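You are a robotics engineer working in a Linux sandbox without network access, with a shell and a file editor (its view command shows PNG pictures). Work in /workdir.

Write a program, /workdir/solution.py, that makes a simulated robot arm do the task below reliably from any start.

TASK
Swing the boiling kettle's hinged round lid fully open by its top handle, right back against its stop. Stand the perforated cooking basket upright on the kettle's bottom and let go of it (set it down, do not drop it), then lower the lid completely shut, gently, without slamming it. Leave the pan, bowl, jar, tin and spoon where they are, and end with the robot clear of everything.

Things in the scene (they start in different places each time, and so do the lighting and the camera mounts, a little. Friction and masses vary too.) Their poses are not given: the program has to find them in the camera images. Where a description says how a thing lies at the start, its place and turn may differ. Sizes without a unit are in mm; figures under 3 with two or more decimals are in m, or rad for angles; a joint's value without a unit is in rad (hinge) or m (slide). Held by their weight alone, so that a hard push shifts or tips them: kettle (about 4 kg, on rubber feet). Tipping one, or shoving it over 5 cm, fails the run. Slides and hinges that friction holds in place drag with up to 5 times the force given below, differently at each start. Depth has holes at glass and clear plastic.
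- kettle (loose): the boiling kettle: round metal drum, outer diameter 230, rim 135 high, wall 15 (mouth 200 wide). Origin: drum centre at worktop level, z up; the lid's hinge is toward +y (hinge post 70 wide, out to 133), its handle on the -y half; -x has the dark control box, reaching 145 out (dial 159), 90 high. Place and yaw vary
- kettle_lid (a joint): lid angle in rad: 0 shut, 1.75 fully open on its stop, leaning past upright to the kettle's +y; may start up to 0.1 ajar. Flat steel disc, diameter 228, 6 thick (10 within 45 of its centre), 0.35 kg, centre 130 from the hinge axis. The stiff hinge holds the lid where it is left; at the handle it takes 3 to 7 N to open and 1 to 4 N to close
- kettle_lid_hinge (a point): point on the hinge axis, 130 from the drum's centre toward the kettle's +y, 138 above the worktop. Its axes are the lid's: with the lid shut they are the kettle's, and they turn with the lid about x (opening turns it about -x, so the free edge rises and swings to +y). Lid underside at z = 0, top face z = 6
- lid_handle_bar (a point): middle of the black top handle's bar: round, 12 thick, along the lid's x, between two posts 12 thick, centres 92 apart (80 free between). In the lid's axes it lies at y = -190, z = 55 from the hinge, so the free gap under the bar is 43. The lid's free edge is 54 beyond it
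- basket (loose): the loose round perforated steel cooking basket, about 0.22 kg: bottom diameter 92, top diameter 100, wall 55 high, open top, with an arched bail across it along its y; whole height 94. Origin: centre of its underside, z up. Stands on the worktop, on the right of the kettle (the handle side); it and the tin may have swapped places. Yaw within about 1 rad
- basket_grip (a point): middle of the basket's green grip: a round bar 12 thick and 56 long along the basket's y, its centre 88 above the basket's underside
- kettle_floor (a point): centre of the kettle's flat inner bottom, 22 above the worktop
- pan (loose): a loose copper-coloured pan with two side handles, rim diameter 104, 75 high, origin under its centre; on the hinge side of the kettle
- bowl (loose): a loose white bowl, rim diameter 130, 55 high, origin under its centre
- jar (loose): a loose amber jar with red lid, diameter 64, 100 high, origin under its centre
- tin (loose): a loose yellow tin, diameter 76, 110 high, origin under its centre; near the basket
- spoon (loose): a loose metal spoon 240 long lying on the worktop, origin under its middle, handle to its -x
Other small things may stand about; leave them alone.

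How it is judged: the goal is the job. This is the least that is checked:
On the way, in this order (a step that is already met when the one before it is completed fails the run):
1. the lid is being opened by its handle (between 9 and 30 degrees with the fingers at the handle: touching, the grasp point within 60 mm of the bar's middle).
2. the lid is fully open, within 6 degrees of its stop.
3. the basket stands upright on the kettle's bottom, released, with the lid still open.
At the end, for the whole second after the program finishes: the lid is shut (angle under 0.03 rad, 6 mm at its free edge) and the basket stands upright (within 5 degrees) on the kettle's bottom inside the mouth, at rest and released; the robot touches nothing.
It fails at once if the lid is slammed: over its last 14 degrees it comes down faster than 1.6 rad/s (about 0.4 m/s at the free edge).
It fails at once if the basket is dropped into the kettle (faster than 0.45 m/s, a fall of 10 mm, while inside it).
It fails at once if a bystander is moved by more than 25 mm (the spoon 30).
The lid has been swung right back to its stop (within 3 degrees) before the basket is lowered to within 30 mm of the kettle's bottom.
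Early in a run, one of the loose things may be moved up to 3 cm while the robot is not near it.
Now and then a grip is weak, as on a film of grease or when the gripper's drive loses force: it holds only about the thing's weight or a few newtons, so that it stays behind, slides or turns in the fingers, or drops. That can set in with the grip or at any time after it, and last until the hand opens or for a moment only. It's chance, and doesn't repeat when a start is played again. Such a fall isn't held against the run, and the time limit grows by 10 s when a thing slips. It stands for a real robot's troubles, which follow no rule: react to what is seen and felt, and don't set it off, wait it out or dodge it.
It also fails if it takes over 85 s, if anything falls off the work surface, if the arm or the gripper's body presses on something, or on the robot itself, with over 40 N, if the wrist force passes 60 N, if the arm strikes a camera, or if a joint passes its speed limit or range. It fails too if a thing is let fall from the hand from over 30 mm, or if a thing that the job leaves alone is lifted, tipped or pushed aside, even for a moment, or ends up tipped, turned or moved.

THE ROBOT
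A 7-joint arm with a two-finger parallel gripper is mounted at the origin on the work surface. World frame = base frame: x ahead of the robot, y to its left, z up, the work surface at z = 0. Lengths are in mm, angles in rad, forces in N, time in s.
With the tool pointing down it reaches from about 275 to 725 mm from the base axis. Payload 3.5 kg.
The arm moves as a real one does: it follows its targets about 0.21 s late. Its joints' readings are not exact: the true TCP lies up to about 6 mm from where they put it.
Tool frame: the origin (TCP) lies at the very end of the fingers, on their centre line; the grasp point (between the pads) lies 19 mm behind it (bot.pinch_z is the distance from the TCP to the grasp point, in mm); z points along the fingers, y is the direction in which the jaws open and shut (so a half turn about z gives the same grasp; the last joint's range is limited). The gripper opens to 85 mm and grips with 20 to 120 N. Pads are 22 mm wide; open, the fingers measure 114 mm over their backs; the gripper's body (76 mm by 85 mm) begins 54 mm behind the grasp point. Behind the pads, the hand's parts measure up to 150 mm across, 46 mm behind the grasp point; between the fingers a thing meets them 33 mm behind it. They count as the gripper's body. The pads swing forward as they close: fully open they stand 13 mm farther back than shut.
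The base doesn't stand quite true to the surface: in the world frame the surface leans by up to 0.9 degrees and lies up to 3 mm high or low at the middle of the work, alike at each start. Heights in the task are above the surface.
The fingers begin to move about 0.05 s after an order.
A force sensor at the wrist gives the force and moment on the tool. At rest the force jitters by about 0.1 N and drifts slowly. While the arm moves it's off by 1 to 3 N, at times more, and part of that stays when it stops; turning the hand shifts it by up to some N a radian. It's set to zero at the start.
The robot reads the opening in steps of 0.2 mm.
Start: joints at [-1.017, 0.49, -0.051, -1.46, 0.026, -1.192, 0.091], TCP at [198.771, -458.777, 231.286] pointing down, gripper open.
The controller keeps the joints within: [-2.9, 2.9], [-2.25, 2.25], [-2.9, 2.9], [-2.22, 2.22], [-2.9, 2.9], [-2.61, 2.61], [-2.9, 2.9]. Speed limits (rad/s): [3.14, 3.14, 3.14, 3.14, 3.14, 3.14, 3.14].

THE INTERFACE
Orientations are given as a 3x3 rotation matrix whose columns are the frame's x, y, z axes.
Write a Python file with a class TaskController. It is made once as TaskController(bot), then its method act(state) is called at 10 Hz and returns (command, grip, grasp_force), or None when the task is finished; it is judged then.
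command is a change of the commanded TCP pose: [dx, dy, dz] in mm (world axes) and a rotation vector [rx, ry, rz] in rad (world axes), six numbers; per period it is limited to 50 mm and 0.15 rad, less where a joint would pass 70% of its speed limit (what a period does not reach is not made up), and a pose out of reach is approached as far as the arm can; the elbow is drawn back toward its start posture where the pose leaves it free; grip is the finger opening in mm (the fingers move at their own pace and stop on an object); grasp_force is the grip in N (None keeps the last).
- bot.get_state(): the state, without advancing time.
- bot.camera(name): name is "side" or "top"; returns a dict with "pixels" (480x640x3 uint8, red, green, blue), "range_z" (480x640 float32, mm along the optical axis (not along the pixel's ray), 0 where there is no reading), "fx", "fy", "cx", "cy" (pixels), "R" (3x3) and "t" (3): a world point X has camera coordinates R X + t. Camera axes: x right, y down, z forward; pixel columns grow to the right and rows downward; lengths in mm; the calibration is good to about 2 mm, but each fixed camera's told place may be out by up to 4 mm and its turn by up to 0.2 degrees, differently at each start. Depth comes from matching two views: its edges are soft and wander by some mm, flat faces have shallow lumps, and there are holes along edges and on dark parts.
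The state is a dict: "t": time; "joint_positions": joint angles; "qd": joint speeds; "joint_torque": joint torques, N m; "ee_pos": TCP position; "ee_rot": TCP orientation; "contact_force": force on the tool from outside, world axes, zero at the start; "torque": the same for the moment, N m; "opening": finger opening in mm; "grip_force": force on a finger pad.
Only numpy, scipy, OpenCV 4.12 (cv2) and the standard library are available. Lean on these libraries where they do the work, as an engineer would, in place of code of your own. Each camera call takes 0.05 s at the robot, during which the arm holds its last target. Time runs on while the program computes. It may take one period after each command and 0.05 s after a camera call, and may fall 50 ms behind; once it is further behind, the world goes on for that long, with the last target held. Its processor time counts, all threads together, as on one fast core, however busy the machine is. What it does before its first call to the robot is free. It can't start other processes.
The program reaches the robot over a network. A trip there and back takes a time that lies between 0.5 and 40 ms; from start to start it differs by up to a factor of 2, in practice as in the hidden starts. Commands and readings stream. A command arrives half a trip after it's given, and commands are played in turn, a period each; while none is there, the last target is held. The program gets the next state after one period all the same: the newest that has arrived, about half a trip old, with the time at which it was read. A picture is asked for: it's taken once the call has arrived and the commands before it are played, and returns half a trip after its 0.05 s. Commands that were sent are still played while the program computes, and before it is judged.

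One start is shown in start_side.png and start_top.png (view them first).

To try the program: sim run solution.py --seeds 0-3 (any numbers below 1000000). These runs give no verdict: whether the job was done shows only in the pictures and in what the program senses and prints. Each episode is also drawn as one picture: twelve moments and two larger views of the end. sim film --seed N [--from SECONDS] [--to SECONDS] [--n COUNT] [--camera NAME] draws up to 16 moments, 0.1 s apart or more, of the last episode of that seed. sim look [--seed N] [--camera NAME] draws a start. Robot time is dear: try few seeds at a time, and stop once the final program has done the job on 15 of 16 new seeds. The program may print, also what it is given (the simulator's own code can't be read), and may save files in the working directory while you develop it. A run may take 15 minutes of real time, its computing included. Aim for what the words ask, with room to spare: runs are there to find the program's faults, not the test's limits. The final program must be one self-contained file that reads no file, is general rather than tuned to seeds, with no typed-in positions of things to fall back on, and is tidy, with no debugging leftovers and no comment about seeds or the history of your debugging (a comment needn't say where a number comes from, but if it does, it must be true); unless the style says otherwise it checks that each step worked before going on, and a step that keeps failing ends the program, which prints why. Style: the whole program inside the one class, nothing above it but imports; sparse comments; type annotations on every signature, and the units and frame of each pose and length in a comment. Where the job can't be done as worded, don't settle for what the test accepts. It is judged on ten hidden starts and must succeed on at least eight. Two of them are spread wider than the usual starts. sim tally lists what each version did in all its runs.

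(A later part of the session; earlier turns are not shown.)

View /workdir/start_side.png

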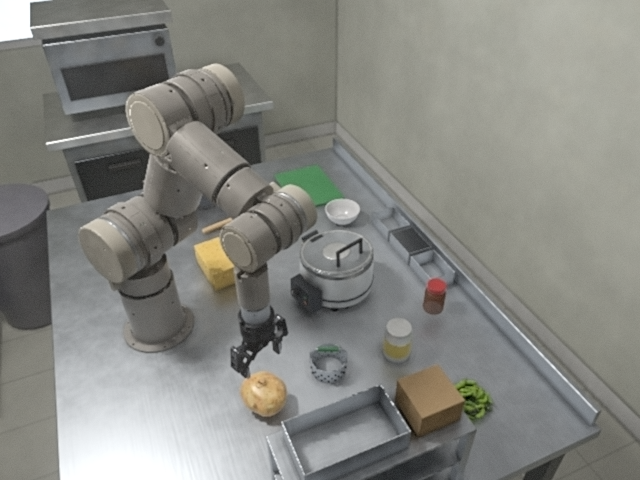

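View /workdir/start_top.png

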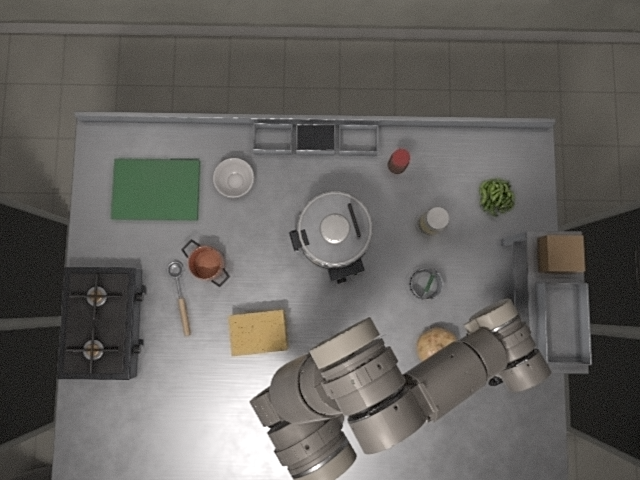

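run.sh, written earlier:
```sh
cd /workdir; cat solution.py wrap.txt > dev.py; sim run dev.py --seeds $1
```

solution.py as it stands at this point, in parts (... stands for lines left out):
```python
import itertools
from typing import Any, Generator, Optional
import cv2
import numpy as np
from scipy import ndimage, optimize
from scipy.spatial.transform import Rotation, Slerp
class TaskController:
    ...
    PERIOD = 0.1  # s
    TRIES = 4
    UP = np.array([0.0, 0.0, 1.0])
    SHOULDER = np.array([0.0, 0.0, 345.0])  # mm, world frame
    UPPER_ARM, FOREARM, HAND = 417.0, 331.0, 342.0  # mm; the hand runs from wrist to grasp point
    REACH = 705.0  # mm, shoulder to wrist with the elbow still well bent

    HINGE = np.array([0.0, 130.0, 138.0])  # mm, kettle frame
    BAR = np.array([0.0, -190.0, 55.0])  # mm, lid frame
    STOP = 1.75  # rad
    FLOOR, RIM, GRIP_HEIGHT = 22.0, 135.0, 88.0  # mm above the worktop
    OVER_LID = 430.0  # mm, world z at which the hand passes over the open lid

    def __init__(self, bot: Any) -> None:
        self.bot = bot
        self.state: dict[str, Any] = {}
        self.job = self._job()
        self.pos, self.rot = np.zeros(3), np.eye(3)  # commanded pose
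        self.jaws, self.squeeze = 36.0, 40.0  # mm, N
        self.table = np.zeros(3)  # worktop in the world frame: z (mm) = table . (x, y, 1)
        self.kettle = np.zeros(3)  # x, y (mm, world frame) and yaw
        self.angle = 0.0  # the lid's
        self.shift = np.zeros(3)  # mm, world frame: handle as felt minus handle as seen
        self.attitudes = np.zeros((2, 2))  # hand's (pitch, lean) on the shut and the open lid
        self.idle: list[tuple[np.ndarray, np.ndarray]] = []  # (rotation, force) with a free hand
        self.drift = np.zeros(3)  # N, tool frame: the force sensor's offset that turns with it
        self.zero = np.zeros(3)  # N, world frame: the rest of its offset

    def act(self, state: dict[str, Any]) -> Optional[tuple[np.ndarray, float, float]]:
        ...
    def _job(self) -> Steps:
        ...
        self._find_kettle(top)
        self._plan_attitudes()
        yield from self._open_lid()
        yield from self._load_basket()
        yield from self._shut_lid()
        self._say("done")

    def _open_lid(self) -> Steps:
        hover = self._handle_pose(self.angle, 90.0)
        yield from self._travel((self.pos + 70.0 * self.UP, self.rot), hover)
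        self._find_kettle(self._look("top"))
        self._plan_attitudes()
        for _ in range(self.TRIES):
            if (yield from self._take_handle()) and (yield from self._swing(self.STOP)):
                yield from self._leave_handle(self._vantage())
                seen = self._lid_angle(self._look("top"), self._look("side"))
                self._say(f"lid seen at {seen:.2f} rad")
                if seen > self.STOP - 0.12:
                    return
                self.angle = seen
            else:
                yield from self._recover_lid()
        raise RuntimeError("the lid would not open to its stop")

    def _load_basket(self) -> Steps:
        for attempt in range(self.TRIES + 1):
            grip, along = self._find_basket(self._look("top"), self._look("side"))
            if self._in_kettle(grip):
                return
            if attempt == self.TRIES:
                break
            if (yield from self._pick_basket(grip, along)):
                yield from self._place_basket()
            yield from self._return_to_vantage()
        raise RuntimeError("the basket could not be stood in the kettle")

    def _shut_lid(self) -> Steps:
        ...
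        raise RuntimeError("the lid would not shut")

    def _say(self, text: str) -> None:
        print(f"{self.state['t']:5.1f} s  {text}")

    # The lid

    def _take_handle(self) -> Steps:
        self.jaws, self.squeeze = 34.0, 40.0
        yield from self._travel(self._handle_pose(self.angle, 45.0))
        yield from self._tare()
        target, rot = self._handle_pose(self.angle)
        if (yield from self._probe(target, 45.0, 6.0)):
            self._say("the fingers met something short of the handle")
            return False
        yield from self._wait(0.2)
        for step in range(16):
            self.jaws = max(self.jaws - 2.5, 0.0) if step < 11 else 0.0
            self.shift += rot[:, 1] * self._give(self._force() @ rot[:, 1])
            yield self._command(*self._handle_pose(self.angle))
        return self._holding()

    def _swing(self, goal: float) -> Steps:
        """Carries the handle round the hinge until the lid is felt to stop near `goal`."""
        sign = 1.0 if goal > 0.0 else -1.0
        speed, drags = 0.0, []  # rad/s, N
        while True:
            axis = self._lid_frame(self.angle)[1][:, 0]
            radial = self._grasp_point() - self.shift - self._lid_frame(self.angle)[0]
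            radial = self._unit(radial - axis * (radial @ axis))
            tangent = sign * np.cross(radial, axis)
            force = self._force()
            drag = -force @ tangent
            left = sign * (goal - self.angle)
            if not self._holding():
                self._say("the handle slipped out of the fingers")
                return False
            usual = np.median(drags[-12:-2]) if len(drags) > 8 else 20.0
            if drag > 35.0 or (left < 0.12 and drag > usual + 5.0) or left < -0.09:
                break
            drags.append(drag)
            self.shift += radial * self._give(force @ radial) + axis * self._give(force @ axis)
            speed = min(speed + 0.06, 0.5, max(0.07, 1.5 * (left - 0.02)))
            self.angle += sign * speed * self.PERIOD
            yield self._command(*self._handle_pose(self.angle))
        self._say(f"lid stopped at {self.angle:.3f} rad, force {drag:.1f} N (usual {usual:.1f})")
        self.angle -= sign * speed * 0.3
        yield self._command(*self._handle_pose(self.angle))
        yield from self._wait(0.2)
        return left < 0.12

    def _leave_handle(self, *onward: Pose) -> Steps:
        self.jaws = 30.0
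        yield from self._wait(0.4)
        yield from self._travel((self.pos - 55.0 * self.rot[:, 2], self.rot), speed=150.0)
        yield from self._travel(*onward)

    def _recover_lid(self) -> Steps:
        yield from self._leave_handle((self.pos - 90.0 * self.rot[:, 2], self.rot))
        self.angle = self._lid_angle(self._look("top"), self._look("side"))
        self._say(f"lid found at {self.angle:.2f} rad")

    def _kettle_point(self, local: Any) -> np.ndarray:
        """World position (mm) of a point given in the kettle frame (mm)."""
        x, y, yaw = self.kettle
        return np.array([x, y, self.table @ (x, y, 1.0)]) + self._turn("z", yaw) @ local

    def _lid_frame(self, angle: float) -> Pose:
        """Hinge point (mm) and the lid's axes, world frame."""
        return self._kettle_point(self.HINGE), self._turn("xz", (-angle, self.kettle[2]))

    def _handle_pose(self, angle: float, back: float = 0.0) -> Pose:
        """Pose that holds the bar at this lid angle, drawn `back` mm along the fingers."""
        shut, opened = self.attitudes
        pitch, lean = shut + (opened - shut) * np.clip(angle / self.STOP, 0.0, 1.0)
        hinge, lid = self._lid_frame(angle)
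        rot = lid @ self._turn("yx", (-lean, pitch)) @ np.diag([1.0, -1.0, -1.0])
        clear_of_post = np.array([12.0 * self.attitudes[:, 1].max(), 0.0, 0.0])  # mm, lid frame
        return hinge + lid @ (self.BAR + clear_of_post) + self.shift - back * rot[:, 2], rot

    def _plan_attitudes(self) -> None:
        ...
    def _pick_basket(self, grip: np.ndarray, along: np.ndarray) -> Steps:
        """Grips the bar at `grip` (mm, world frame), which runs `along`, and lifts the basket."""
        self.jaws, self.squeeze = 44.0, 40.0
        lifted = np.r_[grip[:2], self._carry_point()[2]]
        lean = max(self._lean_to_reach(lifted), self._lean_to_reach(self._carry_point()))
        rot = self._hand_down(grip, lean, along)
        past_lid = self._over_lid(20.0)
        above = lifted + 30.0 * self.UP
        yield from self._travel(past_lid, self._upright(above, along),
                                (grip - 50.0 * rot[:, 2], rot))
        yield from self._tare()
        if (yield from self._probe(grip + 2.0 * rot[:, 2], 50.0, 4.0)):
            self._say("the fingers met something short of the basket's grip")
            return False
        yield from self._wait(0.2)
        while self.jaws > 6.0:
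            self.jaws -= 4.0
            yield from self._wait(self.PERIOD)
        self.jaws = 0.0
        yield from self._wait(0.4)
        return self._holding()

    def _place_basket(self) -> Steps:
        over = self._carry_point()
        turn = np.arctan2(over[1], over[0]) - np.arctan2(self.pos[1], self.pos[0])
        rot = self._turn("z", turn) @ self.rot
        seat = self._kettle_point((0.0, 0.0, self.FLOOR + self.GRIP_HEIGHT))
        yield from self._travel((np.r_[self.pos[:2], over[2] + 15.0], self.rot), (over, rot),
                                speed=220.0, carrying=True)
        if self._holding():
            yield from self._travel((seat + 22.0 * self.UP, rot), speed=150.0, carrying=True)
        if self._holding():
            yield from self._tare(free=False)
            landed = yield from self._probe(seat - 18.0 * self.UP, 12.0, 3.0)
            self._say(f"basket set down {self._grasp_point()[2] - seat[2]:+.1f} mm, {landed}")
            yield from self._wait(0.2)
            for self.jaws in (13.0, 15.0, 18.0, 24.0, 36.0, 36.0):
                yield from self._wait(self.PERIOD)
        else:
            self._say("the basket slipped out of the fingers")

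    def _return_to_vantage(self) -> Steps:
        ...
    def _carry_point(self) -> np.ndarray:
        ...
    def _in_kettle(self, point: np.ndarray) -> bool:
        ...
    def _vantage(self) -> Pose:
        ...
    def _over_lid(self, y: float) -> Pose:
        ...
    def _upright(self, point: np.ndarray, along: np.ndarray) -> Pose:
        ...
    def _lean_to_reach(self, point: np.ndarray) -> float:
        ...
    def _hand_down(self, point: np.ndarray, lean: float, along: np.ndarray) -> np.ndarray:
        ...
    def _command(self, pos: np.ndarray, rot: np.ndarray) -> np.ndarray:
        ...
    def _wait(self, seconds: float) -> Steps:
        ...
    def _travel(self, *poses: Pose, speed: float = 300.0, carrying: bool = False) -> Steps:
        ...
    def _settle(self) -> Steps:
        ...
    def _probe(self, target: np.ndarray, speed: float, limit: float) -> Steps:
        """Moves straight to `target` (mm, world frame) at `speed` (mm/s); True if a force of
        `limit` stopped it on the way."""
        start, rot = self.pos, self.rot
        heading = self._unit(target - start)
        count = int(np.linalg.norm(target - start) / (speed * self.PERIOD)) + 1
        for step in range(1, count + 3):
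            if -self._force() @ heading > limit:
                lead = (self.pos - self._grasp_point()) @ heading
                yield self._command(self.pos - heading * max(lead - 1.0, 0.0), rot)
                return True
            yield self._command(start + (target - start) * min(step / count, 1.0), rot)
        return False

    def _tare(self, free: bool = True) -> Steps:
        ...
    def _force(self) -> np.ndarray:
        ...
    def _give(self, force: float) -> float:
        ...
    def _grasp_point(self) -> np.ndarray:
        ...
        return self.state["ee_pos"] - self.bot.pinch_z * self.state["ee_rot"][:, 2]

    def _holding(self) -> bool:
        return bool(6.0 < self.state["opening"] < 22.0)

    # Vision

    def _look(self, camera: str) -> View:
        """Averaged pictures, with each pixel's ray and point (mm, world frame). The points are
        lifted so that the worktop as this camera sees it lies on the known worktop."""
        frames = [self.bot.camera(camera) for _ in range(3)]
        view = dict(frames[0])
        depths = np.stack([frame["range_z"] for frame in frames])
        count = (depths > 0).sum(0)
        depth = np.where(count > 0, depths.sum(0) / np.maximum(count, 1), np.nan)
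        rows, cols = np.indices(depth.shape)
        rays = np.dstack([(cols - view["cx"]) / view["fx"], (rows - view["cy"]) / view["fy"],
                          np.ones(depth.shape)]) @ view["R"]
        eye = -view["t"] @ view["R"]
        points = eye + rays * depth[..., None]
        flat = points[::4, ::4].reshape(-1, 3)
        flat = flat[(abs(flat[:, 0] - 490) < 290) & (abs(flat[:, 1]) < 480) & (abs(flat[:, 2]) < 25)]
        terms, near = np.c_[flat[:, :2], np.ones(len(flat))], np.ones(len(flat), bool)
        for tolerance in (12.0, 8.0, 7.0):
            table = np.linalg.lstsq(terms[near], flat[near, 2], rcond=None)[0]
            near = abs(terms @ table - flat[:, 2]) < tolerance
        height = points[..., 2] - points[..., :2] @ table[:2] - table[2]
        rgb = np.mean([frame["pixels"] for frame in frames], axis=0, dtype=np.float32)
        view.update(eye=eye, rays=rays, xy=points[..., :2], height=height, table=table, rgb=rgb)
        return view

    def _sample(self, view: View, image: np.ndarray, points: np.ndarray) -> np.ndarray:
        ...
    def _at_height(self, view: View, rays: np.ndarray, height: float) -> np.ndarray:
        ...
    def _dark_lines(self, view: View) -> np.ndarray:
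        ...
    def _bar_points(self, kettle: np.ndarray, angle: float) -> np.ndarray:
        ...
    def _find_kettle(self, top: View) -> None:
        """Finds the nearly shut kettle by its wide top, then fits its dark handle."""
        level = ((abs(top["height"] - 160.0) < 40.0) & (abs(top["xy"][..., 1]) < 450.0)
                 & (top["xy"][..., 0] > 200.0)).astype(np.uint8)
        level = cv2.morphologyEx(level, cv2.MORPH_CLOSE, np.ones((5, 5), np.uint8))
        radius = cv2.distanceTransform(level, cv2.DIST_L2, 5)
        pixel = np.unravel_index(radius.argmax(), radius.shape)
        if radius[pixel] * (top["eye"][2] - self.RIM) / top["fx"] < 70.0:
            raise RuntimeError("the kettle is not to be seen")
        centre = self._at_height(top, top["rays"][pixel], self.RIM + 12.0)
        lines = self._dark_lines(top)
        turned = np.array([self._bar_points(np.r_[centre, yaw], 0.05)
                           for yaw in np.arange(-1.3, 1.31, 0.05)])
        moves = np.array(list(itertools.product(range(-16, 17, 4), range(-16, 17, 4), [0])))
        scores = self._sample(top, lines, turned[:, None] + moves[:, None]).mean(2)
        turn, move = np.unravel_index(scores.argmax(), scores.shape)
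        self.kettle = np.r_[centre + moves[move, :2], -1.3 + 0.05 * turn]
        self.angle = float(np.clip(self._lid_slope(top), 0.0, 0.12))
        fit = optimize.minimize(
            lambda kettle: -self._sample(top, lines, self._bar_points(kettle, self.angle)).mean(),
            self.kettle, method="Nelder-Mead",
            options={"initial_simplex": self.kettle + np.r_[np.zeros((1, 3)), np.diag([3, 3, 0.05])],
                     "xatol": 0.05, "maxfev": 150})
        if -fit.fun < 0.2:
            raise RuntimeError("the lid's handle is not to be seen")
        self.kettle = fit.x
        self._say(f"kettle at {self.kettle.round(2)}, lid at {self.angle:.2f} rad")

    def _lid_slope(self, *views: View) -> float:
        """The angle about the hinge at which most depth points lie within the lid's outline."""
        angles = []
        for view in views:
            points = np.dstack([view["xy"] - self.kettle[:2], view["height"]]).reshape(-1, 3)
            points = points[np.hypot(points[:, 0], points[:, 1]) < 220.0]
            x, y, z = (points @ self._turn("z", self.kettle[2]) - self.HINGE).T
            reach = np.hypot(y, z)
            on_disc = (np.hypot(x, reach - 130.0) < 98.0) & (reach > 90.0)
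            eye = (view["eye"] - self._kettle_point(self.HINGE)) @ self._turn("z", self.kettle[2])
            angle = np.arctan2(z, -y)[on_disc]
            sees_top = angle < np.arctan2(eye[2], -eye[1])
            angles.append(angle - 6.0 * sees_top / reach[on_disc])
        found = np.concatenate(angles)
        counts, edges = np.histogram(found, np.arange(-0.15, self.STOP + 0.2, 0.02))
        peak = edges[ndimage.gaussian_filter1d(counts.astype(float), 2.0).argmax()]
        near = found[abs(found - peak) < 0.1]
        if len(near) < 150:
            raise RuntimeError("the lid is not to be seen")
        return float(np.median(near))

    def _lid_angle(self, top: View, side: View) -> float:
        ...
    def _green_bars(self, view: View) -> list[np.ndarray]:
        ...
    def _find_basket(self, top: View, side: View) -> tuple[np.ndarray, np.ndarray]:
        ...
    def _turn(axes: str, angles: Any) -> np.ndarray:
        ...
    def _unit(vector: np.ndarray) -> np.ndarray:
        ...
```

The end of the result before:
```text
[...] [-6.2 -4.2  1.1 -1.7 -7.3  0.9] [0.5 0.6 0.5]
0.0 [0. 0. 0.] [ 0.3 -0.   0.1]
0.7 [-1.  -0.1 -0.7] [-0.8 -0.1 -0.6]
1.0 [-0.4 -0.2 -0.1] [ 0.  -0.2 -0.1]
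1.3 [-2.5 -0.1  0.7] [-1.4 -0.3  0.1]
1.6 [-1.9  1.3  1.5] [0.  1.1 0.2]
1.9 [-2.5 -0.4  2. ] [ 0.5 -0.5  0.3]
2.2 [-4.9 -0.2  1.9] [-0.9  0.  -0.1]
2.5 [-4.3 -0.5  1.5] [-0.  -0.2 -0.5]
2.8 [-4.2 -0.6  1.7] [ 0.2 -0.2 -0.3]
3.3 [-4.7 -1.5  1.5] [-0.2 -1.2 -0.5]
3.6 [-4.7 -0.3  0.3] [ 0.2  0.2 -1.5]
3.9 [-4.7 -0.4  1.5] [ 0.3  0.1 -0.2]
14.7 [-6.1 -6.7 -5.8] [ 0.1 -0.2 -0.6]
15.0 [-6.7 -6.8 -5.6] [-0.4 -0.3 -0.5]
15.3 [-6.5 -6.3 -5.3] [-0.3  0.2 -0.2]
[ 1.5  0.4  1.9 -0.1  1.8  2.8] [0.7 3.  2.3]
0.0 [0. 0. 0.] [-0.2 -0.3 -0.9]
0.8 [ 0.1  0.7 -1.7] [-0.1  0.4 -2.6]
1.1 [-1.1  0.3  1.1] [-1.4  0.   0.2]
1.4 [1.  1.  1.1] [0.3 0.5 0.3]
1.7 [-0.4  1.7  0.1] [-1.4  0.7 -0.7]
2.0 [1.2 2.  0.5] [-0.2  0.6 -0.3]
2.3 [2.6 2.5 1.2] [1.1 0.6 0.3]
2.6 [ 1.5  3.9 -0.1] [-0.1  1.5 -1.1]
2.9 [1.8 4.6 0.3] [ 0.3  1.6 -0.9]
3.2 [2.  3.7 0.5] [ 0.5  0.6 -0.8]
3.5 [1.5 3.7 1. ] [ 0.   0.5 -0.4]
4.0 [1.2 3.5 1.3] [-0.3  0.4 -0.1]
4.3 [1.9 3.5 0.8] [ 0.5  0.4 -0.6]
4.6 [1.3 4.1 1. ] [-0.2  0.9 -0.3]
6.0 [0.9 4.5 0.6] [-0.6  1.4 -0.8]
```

```bash
cd /workdir; sim film --seed 0 --from 0 --to 50 --n 4 --camera top; sim film --seed 1 --from 14.5 --to 15 --n 2 --camera side; ls -la pics
```

```text
picture: /workdir/pics/part_0_0.png
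picture: /workdir/pics/part_1_1.png
total 7160
drwxr-xr-x 2 agent agent    4096 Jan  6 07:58 .
drwxr-xr-x 5 agent agent    4096 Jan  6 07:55 ..
-rw-r--r-- 1 agent agent 1886547 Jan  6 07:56 film_17_0.png
-rw-r--r-- 1 agent agent 1560764 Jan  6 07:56 film_17_1.png
-rw-r--r-- 1 agent agent 1872710 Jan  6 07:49 film_5_4.png
-rw-r--r-- 1 agent agent 1472422 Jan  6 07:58 part_0_0.png
-rw-r--r-- 1 agent agent  518052 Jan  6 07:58 part_1_1.png
```

View /workdir/pics/part_0_0.png

View /workdir/pics/part_1_1.png

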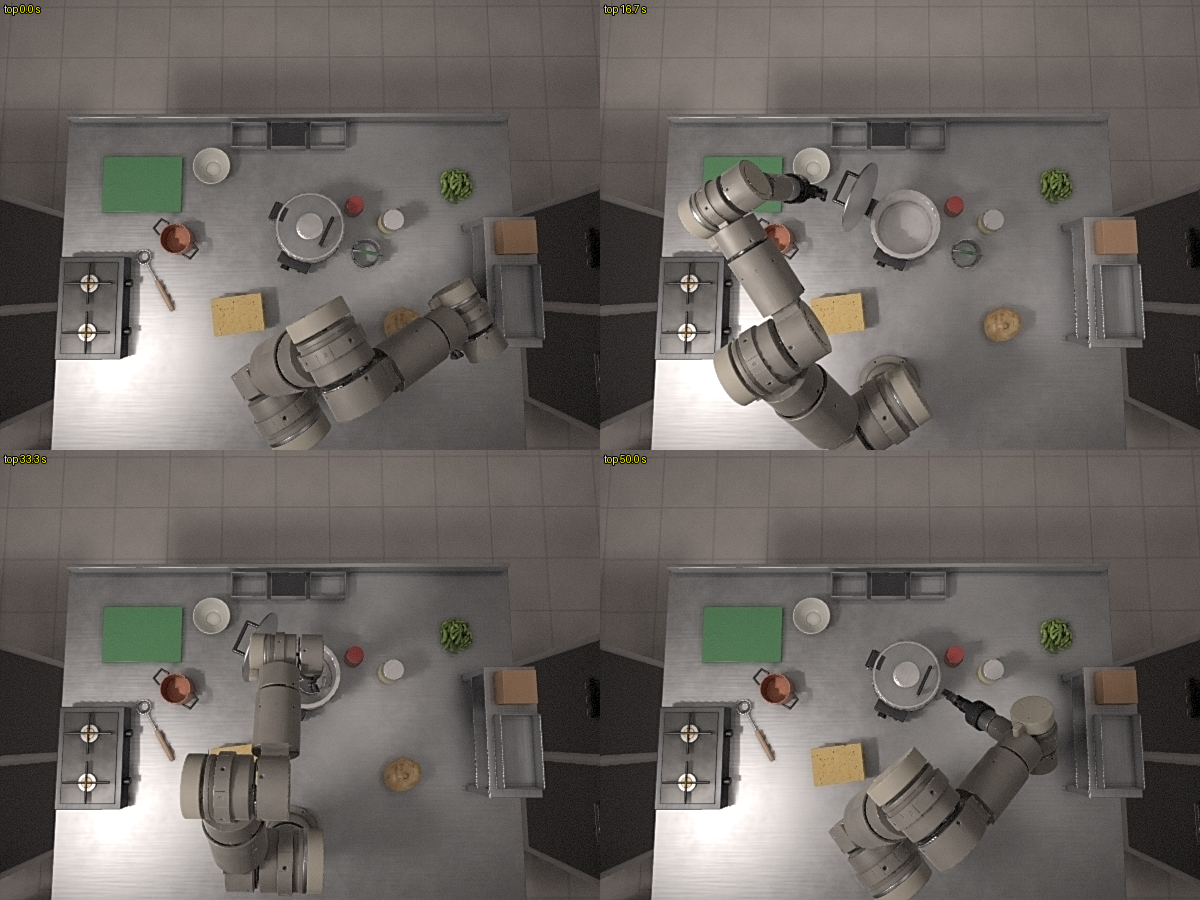

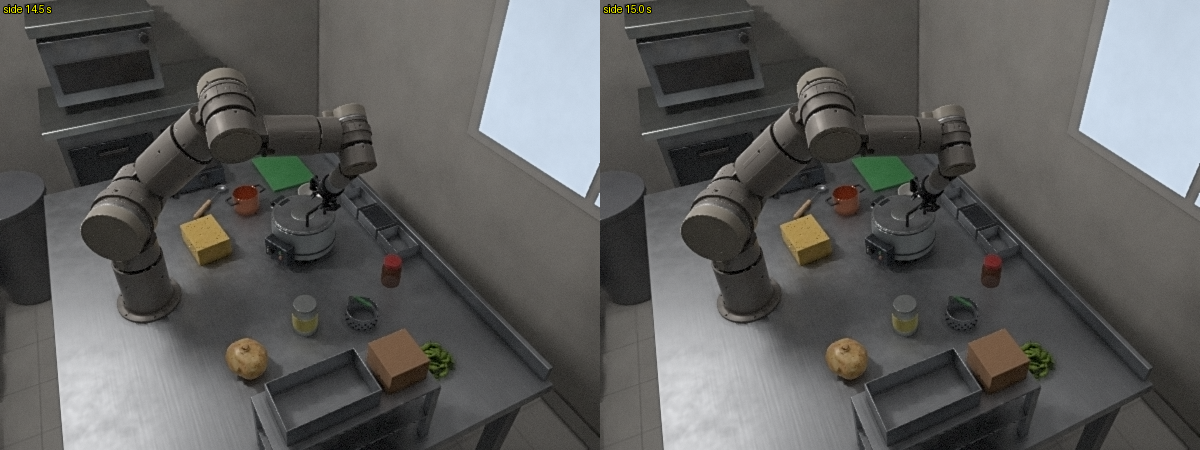

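```bash
cd /workdir; sim film --seed 0 --from 0 --to 15 --n 16 --camera top;  sim film --seed 1 --from 0 --to 7.5 --n 16 --camera top; python3 -c "
import cv2,glob
for f in sorted(glob.glob('pics/part*')):print(f,cv2.imread(f).shape)"
```

```text
picture: /workdir/pics/part_2_0.png
picture: /workdir/pics/part_3_1.png
pics/part_0_0.png (900, 1200, 3)
pics/part_1_1.png (450, 1200, 3)
pics/part_2_0.png (900, 1200, 3)
pics/part_3_1.png (900, 1200, 3)
```

```bash
cd /workdir; python3 -c "
import cv2,numpy as np
rows=[]
for f,cx,cy in(('pics/part_2_0.png',153,113),('pics/part_3_1.png',140,107)):
  im=cv2.imread(f);t=[]
  for i in range(16):
    c=im[i//4*225+cy-25:i//4*225+cy+25,i%4*300+cx-25:i%4*300+cx+25];c=cv2.resize(c,None,fx=4.5,fy=4.5,interpolation=cv2.INTER_CUBIC);c[:,112]=(0,0,255);c[112]=(0,0,255);t.append(c)
  rows+=[np.hstack(t[:8]),np.hstack(t[8:])]
cv2.imwrite('v.png',np.vstack(rows))"
```

View /workdir/v.png

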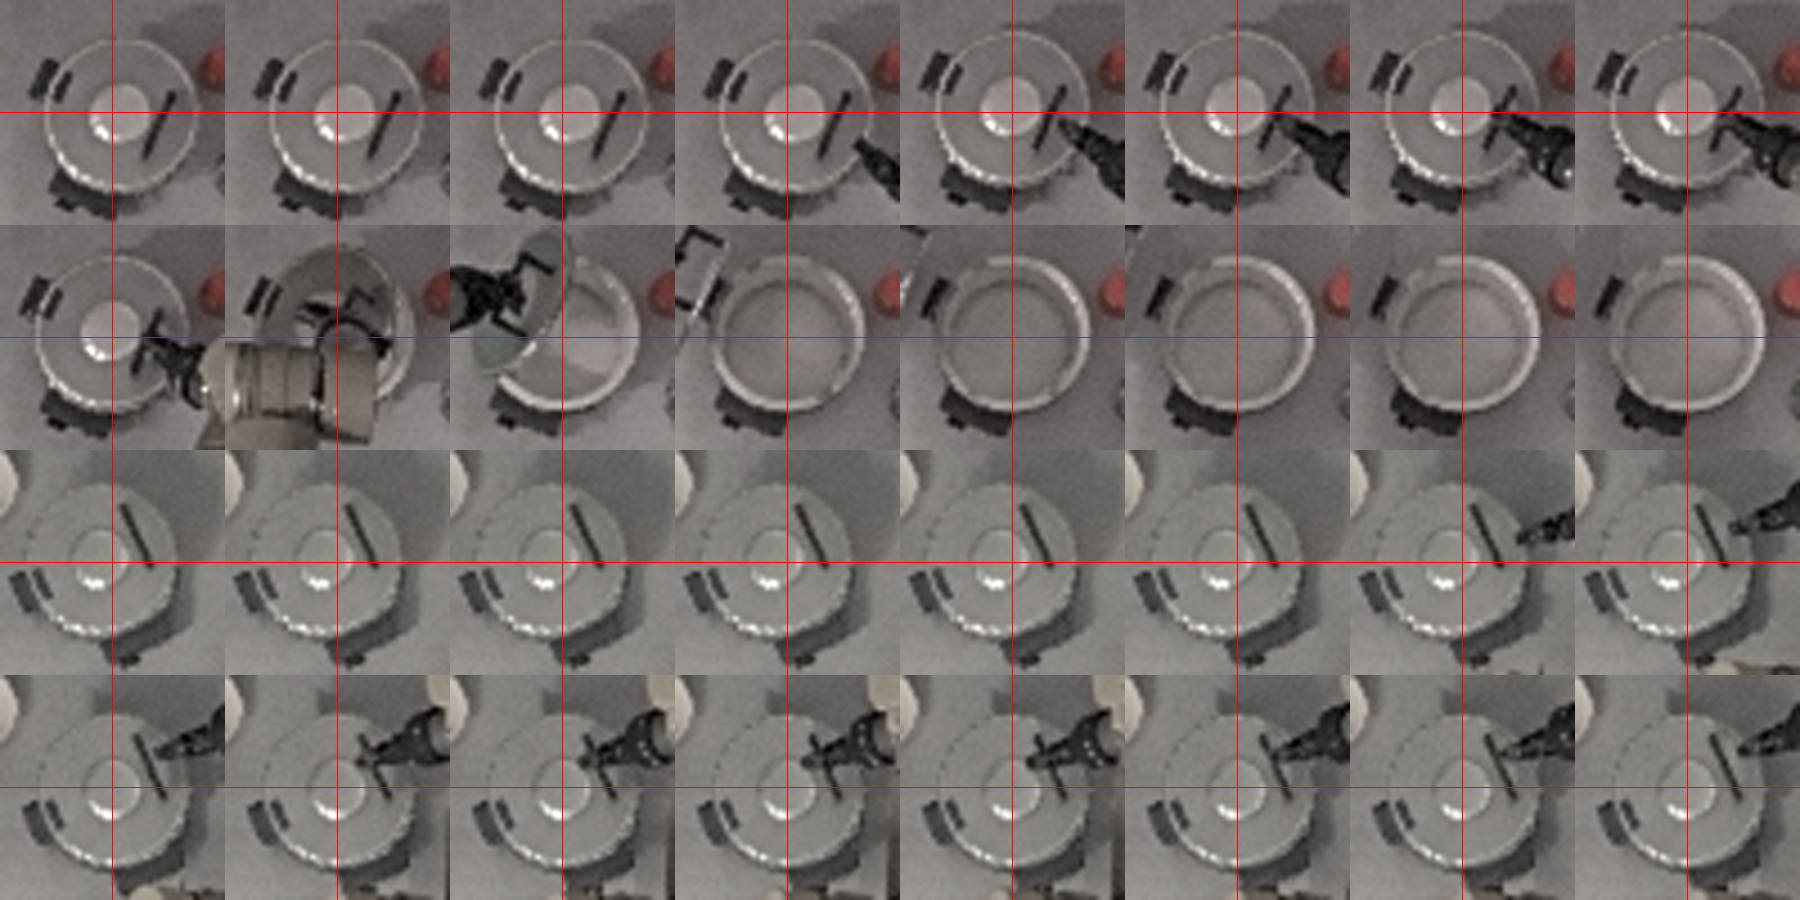

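```bash
cd /workdir; sim film --seed 4 --from 2.5 --to 10 --n 16 --camera top;  sim film --seed 0 --from 2.7 --to 4.2 --n 16 --camera top; sim film --seed 1 --from 3.0 --to 4.5 --n 16 --camera top; python3 -c "
import cv2,numpy as np
rows=[]
for f,cx,cy in(('pics/part_4_4.png',148,97),('pics/part_5_0.png',153,113),('pics/part_6_1.png',140,107)):
  im=cv2.imread(f);t=[]
  for i in range(16):
    c=im[i//4*225+cy-25:i//4*225+cy+25,i%4*300+cx-25:i%4*300+cx+25];c=cv2.resize(c,None,fx=4,fy=4,interpolation=cv2.INTER_CUBIC);c[:,100]=(0,0,255);c[100]=(0,0,255);t.append(c)
  rows+=[np.hstack(t[:8]),np.hstack(t[8:])]
cv2.imwrite('v.png',np.vstack(rows))"
```

View /workdir/v.png

```text
picture: /workdir/pics/part_4_4.png
picture: /workdir/pics/part_5_0.png
picture: /workdir/pics/part_6_1.png
```

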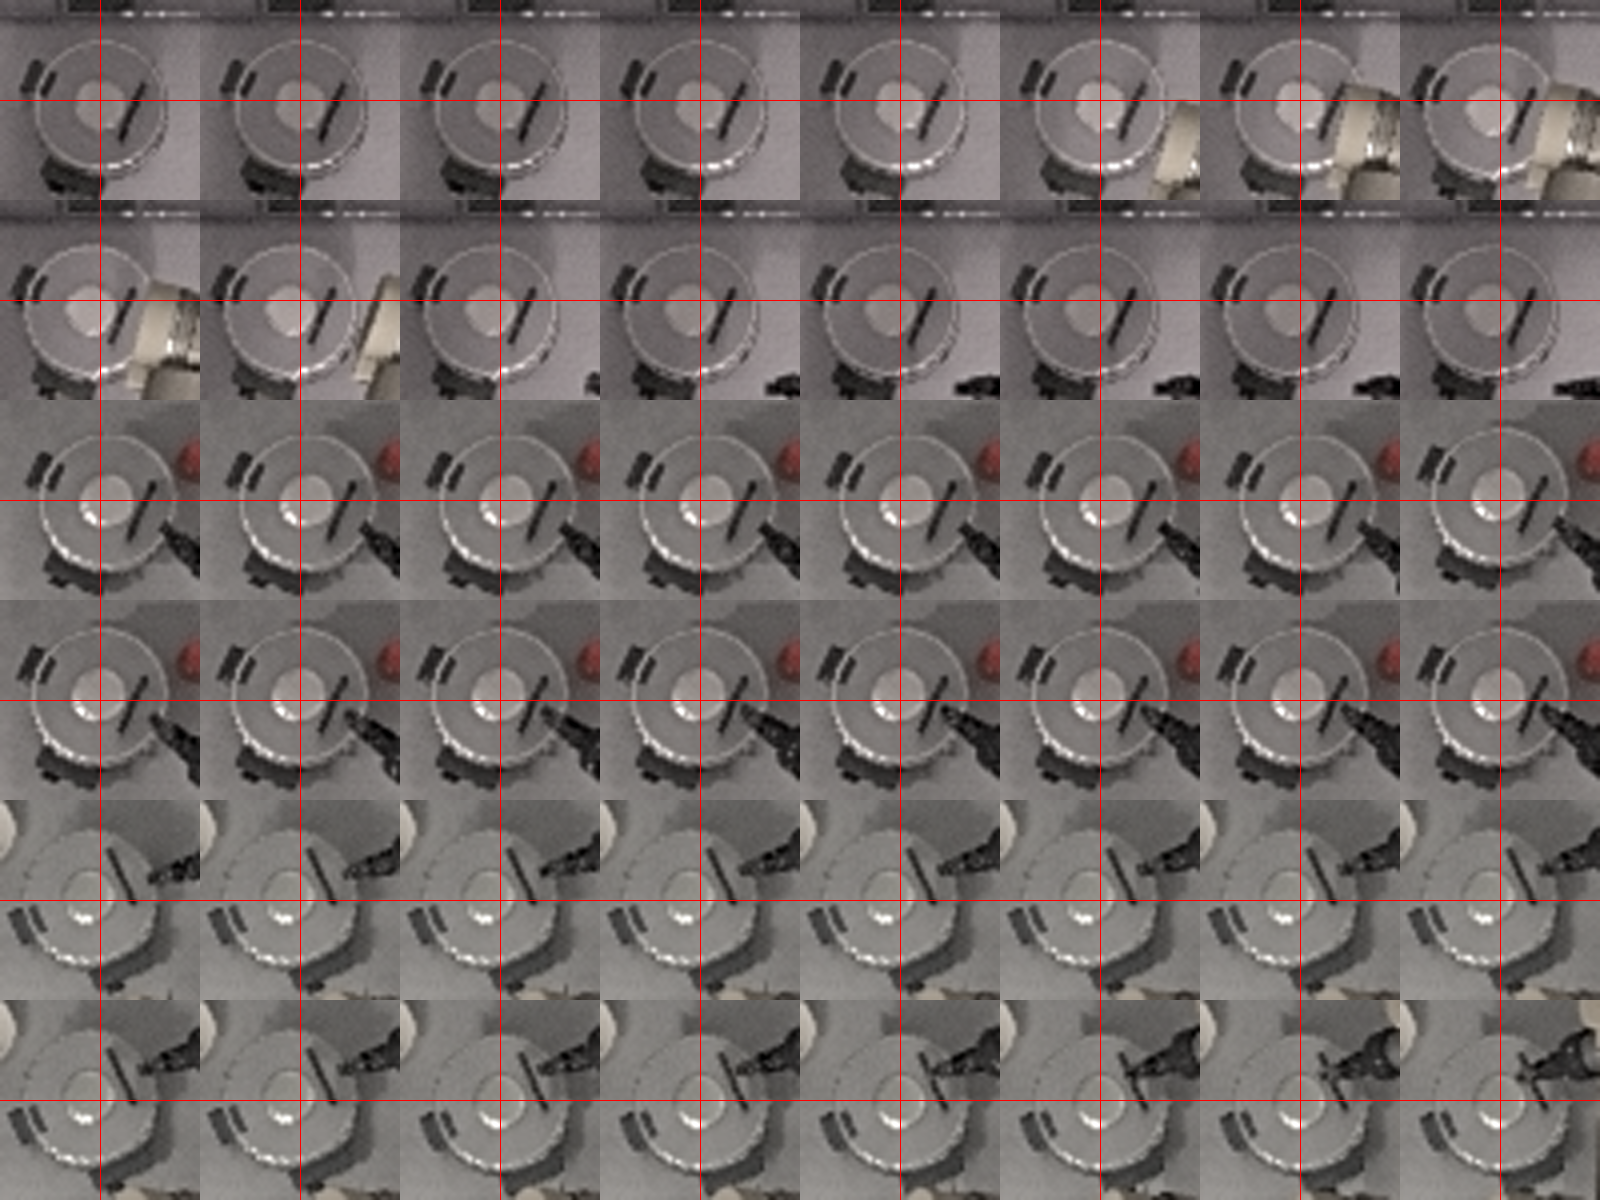

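```bash
cd /workdir; python3 - <<'E'
import pickle,numpy as np
np.set_printoptions(precision=2,suppress=True,linewidth=220)
for f,t0,ts in(('k579_57',4.9,(5.3,5.4,5.5)),('k579_57',14.4,(14.7,14.8,14.9)),('k531_-71',31.0,(31.6,31.7,31.8)),('k531_-71',5.8,(6.3,6.6,7.8))):
    L=pickle.load(open('/workdir/logs/%s.pkl'%f,'rb'))[0];g=lambda t:min(L,key=lambda l:abs(l['t']-t));a=g(t0)
    for t in ts:
        l=g(t);R=l['ee_rot'];print(t,(l['contact_force']-a['contact_force'])@R,1000*(l['torque']-a['torque'])@R)
E
```

```text
5.3 [-0.09  1.98 -7.75] [-645.79 -113.63   -2.25]
5.4 [  0.16   6.57 -12.11] [-1553.52   -38.42   -30.93]
5.5 [  1.51  10.84 -11.69] [-2531.47   204.89   -96.16]
14.7 [ -0.91  -6.81 -24.96] [1091.68 -503.71   70.55]
14.8 [ -3.73 -15.87 -49.93] [ 2639.66 -1167.89   135.11]
14.9 [ -3.03 -11.95 -52.33] [ 1897.82 -1068.7    107.02]
31.6 [-1.49  0.59 -9.09] [-111.15 -226.8     7.77]
31.7 [ -2.     1.29 -15.61] [-390.82 -306.44   16.89]
31.8 [ -2.01   1.29 -16.53] [-345.89 -326.36   12.27]
6.3 [-1.56 -4.38  3.51] [1007.29 -305.71    7.42]
6.6 [-0.82 -4.51  4.08] [1022.69 -190.07   25.57]
7.8 [-4.07  2.68  9.92] [-517.46 -921.46   87.59]
```

```bash
cd /workdir; python3 - <<'E'
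s=open('solution.py').read()
def rep(a,b):
    global s
    assert s.count(a)==1,a
    s=s.replace(a,b)
def between(a,b,new):
    global s
    i=s.index(a);j=s.index(b,i);s=s[:i]+new+s[j:]
between("    def _open_lid","    def _load_basket",'''    def _open_lid(self) -> Steps:
        # Turning first and tilting afterwards shows the force sensor's offset about two axes.
        hover = self._handle_pose(self.angle, 110.0)
        turned = self._upright((self.pos + 2.0 * hover[0]) / 3.0 + 70.0 * self.UP,
                               self._lid_frame(0.0)[1][:, 0])
        yield from self._travel((self.pos + 70.0 * self.UP, self.rot), turned, hover)
        self._follow_kettle()
        self._plan_attitudes()
        for _ in range(self.TRIES):
            if (yield from self._take_handle()) and (yield from self._swing(self.STOP)):
                yield from self._leave_handle(self._vantage())
                seen = self._lid_angle(self._look("top"), self._look("side"))
                self._say(f"lid seen at {seen:.3f} rad")
                if seen > self.STOP - 0.035:
                    return
            else:
                yield from self._recover_lid()
        raise RuntimeError("the lid would not open to its stop")

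''')
between("    def _take_handle","    def _swing",'''    def _take_handle(self) -> Steps:
        """Straddles the bar and closes on it, following the kettle if it is moved meanwhile."""
        pitch = self._attitude(self.angle)[0]
        self.jaws, self.squeeze = float(np.interp(pitch, (0.6, 1.15), (48.0, 30.0))), 40.0
        for _ in range(self.TRIES):
            yield from self._travel(self._handle_pose(self.angle, 42.0), speed=200.0)
            if self._follow_kettle():
                continue
            yield from self._tare()
            blocked = yield from self._probe(self._handle_pose(self.angle)[0], 22.0, 4.0)
            if not self._follow_kettle():
                break
            yield from self._travel((self.pos - 45.0 * self.rot[:, 2], self.rot), speed=150.0)
        else:
            return False
        if blocked:
            self._say("the fingers met something short of the handle")
            return False
        for opening in np.r_[np.arange(self.jaws, 6.0, -3.0), np.zeros(4)]:
            self.jaws = float(opening)
            self.shift += self.rot[:, 1] * self._give(self._force() @ self.rot[:, 1])
            yield self._command(*self._handle_pose(self.angle))
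        return self._holding()

''')
rep("usual = np.median(drags[-12:-2]) if len(drags) > 8 else 20.0","if len(drags) > 12:\n                self.drag = float(np.median(drags[-12:-2]))")
rep("if drag > 35.0 or (left < 0.12 and drag > usual + 5.0) or left < -0.09:","if drag > 35.0 or (left < 0.12 and drag > self.drag + 4.0) or left < -0.1:")
rep("(usual {usual:.1f})","(usual {self.drag:.1f})")
rep("        self.shift = np.zeros(3)  #","        self.drag = 10.0  # N, what it takes at the handle to move the lid\n        self.shift = np.zeros(3)  #")
rep('''        self.jaws = 30.0
        yield from self._wait(0.4)''','''        self.jaws = 30.0
        yield from self._wait(0.3)''')
between("    def _recover_lid","    def _kettle_point",'''    def _recover_lid(self) -> Steps:
        yield from self._leave_handle((self.pos - 90.0 * self.rot[:, 2], self.rot))
        top = self._look("top")
        self.angle, self.shift = self._lid_angle(top, self._look("side")), np.zeros(3)
        if self.angle < self.AJAR:
            self._find_kettle(top)
        self._say(f"lid found at {self.angle:.2f} rad")

''')
rep("    FLOOR, RIM","    AJAR = 0.2  # rad, up to which the lid counts as lying flat for the cameras\n    FLOOR, RIM")
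rep('''        shut, opened = self.attitudes
        pitch, lean = shut + (opened - shut) * np.clip(angle / self.STOP, 0.0, 1.0)
''','''        pitch, lean = self._attitude(angle)
''')
rep("    def _handle_pose",'''    def _attitude(self, angle: float) -> np.ndarray:
        shut, opened = self.attitudes
        return shut + (opened - shut) * np.clip(angle / self.STOP, 0.0, 1.0)

    def _handle_pose''')
rep("self.jaws, self.squeeze = 44.0, 40.0","self.jaws, self.squeeze = 48.0, 40.0")
rep("(grip - 50.0 * rot[:, 2], rot))","(grip - 40.0 * rot[:, 2], rot))")
rep("rot[:, 2], 50.0, 4.0)","rot[:, 2], 25.0, 3.0)")
rep("seat + 22.0","seat + 26.0");rep("self.UP, 12.0, 3.0","self.UP, 13.0, 2.5")
rep("max(lead - 1.0, 0.0)","max(lead, 0.0)")
rep('return bool(6.0 < self.state["opening"] < 22.0)','return bool(1.5 < self.state["opening"] < 22.0)')
rep("def _look(self, camera: str) -> View:","def _look(self, camera: str, count: int = 3) -> View:")
rep("for _ in range(3)]\n        view","for _ in range(count)]\n        view")
rep('''        count = (depths > 0).sum(0)
        depth = np.where(count > 0, depths.sum(0) / np.maximum(count, 1), np.nan)''','''        valid = (depths > 0).sum(0)
        depth = np.where(valid > 0, depths.sum(0) / np.maximum(valid, 1), np.nan)''')
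between("        centre = self._at_height(top, top[\"rays\"][pixel]","    def _lid_slope",'''        self.kettle = np.r_[self._at_height(top, top["rays"][pixel], self.RIM + 12.0), 0.0]
        self.angle = 0.05
        self.kettle, _ = self._fit_handle(top, 20, 1.3)
        self.angle = float(np.clip(self._lid_slope(top), 0.0, self.AJAR))
        self.kettle, contrast = self._fit_handle(top, 12, 0.1)
        if contrast < 0.2:
            raise RuntimeError("the lid's handle is not to be seen")
        self._say(f"kettle at x {self.kettle[0]:.0f}, y {self.kettle[1]:.0f} mm, "
                  f"yaw {self.kettle[2]:.2f} rad, lid at {self.angle:.2f} rad")

    def _follow_kettle(self) -> bool:
        """Takes up the kettle's new place if its flat-lying lid has clearly moved."""
        if self.angle > self.AJAR:
            return False
        top = self._look("top", 1)
        kettle, contrast = self._fit_handle(top, 36, 0.15)
        before = self._sample(top, self._dark_lines(top), self._bar_points(self.kettle, self.angle))
        self._say(f"   follow {(kettle-self.kettle).round(2)} {contrast:.2f} {before.mean():.2f}")
        if contrast < max(0.25, 1.3 * before.mean()):
            return False
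        self._say(f"the kettle has moved by {np.linalg.norm((kettle - self.kettle)[:2]):.0f} mm")
        self.kettle = kettle
        return True

    def _fit_handle(self, top: View, span: int, turn: float) -> tuple[np.ndarray, float]:
        """The kettle pose, within `span` mm and `turn` rad of the present one, that lays the bar
        on the darkest line of the picture, and that line's contrast."""
        lines = self._dark_lines(top)
        turns = np.outer(np.arange(-turn, turn + 0.01, 0.05), (0.0, 0.0, 1.0))
        steps = range(-span, span + 1, 4)
        moves = np.array(list(itertools.product(steps, steps, [0.0])))
        bars = np.array([self._bar_points(self.kettle + change, self.angle) for change in turns])
        scores = self._sample(top, lines, bars[:, None] + moves[:, None]).mean(2)
        best_turn, best_move = np.unravel_index(scores.argmax(), scores.shape)
        start = self.kettle + turns[best_turn] + moves[best_move]
        fit = optimize.minimize(
            lambda kettle: -self._sample(top, lines, self._bar_points(kettle, self.angle)).mean(),
            start, method="Nelder-Mead",
            options={"initial_simplex": start + np.r_[np.zeros((1, 3)), np.diag([3.0, 3.0, 0.04])],
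                     "xatol": 0.05, "maxfev": 150})
        return fit.x, float(-fit.fun)

''')
open('solution.py','w').write(s)
E
rm logs/*; sh run.sh 0-3
```

```text
seed 0: stopped at 3.21 s: the program stopped with an error, or used up its computing time (3.21 s)
  peaks (forces smoothed over 0.04 s; joint_speed as a share of its limit): {'wrist_N': 1.25, 'joint_speed': 0.34}
  printed:
    Traceback (most recent call last):
      File "/workdir/dev.py", line 579, in act
        r=super().act(st)
      File "/workdir/dev.py", line 55, in act
        command = next(self.job, None)
      File "/workdir/dev.py", line 69, in _job
        yield from self._open_lid()
      File "/workdir/dev.py", line 80, in _open_lid
        self._follow_kettle()
        ~~~~~~~~~~~~~~~~~~~^^
      File "/workdir/dev.py", line 476, in _follow_kettle
        top = self._look("top", 1)
    TypeError: TaskController._look() takes 2 positional arguments but 3 were given
      0.0 s  kettle at x 531, y -71 mm, yaw -0.43 rad, lid at 0.08 rad
seed 1: stopped at 3.89 s: the program stopped with an error, or used up its computing time (3.89 s)
  peaks (forces smoothed over 0.04 s; joint_speed as a share of its limit): {'wrist_N': 1.11, 'joint_speed': 0.25}
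  printed:
    Traceback (most recent call last):
      File "/workdir/dev.py", line 579, in act
        r=super().act(st)
      File "/workdir/dev.py", line 55, in act
        command = next(self.job, None)
      File "/workdir/dev.py", line 69, in _job
        yield from self._open_lid()
      File "/workdir/dev.py", line 80, in _open_lid
        self._follow_kettle()
        ~~~~~~~~~~~~~~~~~~~^^
      File "/workdir/dev.py", line 476, in _follow_kettle
        top = self._look("top", 1)
    TypeError: TaskController._look() takes 2 positional arguments but 3 were given
      0.0 s  kettle at x 579, y 57 mm, yaw 0.41 rad, lid at 0.02 rad
seed 2: stopped at 3.21 s: the program stopped with an error, or used up its computing time (3.21 s)
  peaks (forces smoothed over 0.04 s; joint_speed as a share of its limit): {'wrist_N': 1.33, 'joint_speed': 0.33}
  printed:
    Traceback (most recent call last):
      File "/workdir/dev.py", line 579, in act
        r=super().act(st)
      File "/workdir/dev.py", line 55, in act
        command = next(self.job, None)
      File "/workdir/dev.py", line 69, in _job
        yield from self._open_lid()
      File "/workdir/dev.py", line 80, in _open_lid
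        self._follow_kettle()
        ~~~~~~~~~~~~~~~~~~~^^
      File "/workdir/dev.py", line 476, in _follow_kettle
        top = self._look("top", 1)
    TypeError: TaskController._look() takes 2 positional arguments but 3 were given
      0.0 s  kettle at x 515, y 6 mm, yaw -0.37 rad, lid at 0.06 rad
seed 3: stopped at 3.63 s: the program stopped with an error, or used up its computing time (3.63 s, 0.05 s of it while the program computed)
  peaks (forces smoothed over 0.04 s; joint_speed as a share of its limit): {'wrist_N': 1.04, 'joint_speed': 0.24}
  printed:
    Traceback (most recent call last):
      File "/workdir/dev.py", line 579, in act
        r=super().act(st)
      File "/workdir/dev.py", line 55, in act
        command = next(self.job, None)
      File "/workdir/dev.py", line 69, in _job
        yield from self._open_lid()
      File "/workdir/dev.py", line 80, in _open_lid
        self._follow_kettle()
        ~~~~~~~~~~~~~~~~~~~^^
      File "/workdir/dev.py", line 476, in _follow_kettle
        top = self._look("top", 1)
    TypeError: TaskController._look() takes 2 positional arguments but 3 were given
      0.0 s  kettle at x 440, y -17 mm, yaw 0.07 rad, lid at 0.01 rad
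seed 0 drawn, picture: /workdir/pics/film_21_0.png
seed 1 drawn, picture: /workdir/pics/film_21_1.png
seed 2 drawn, picture: /workdir/pics/film_21_2.png
seed 3 drawn, picture: /workdir/pics/film_21_3.png
4 run
```

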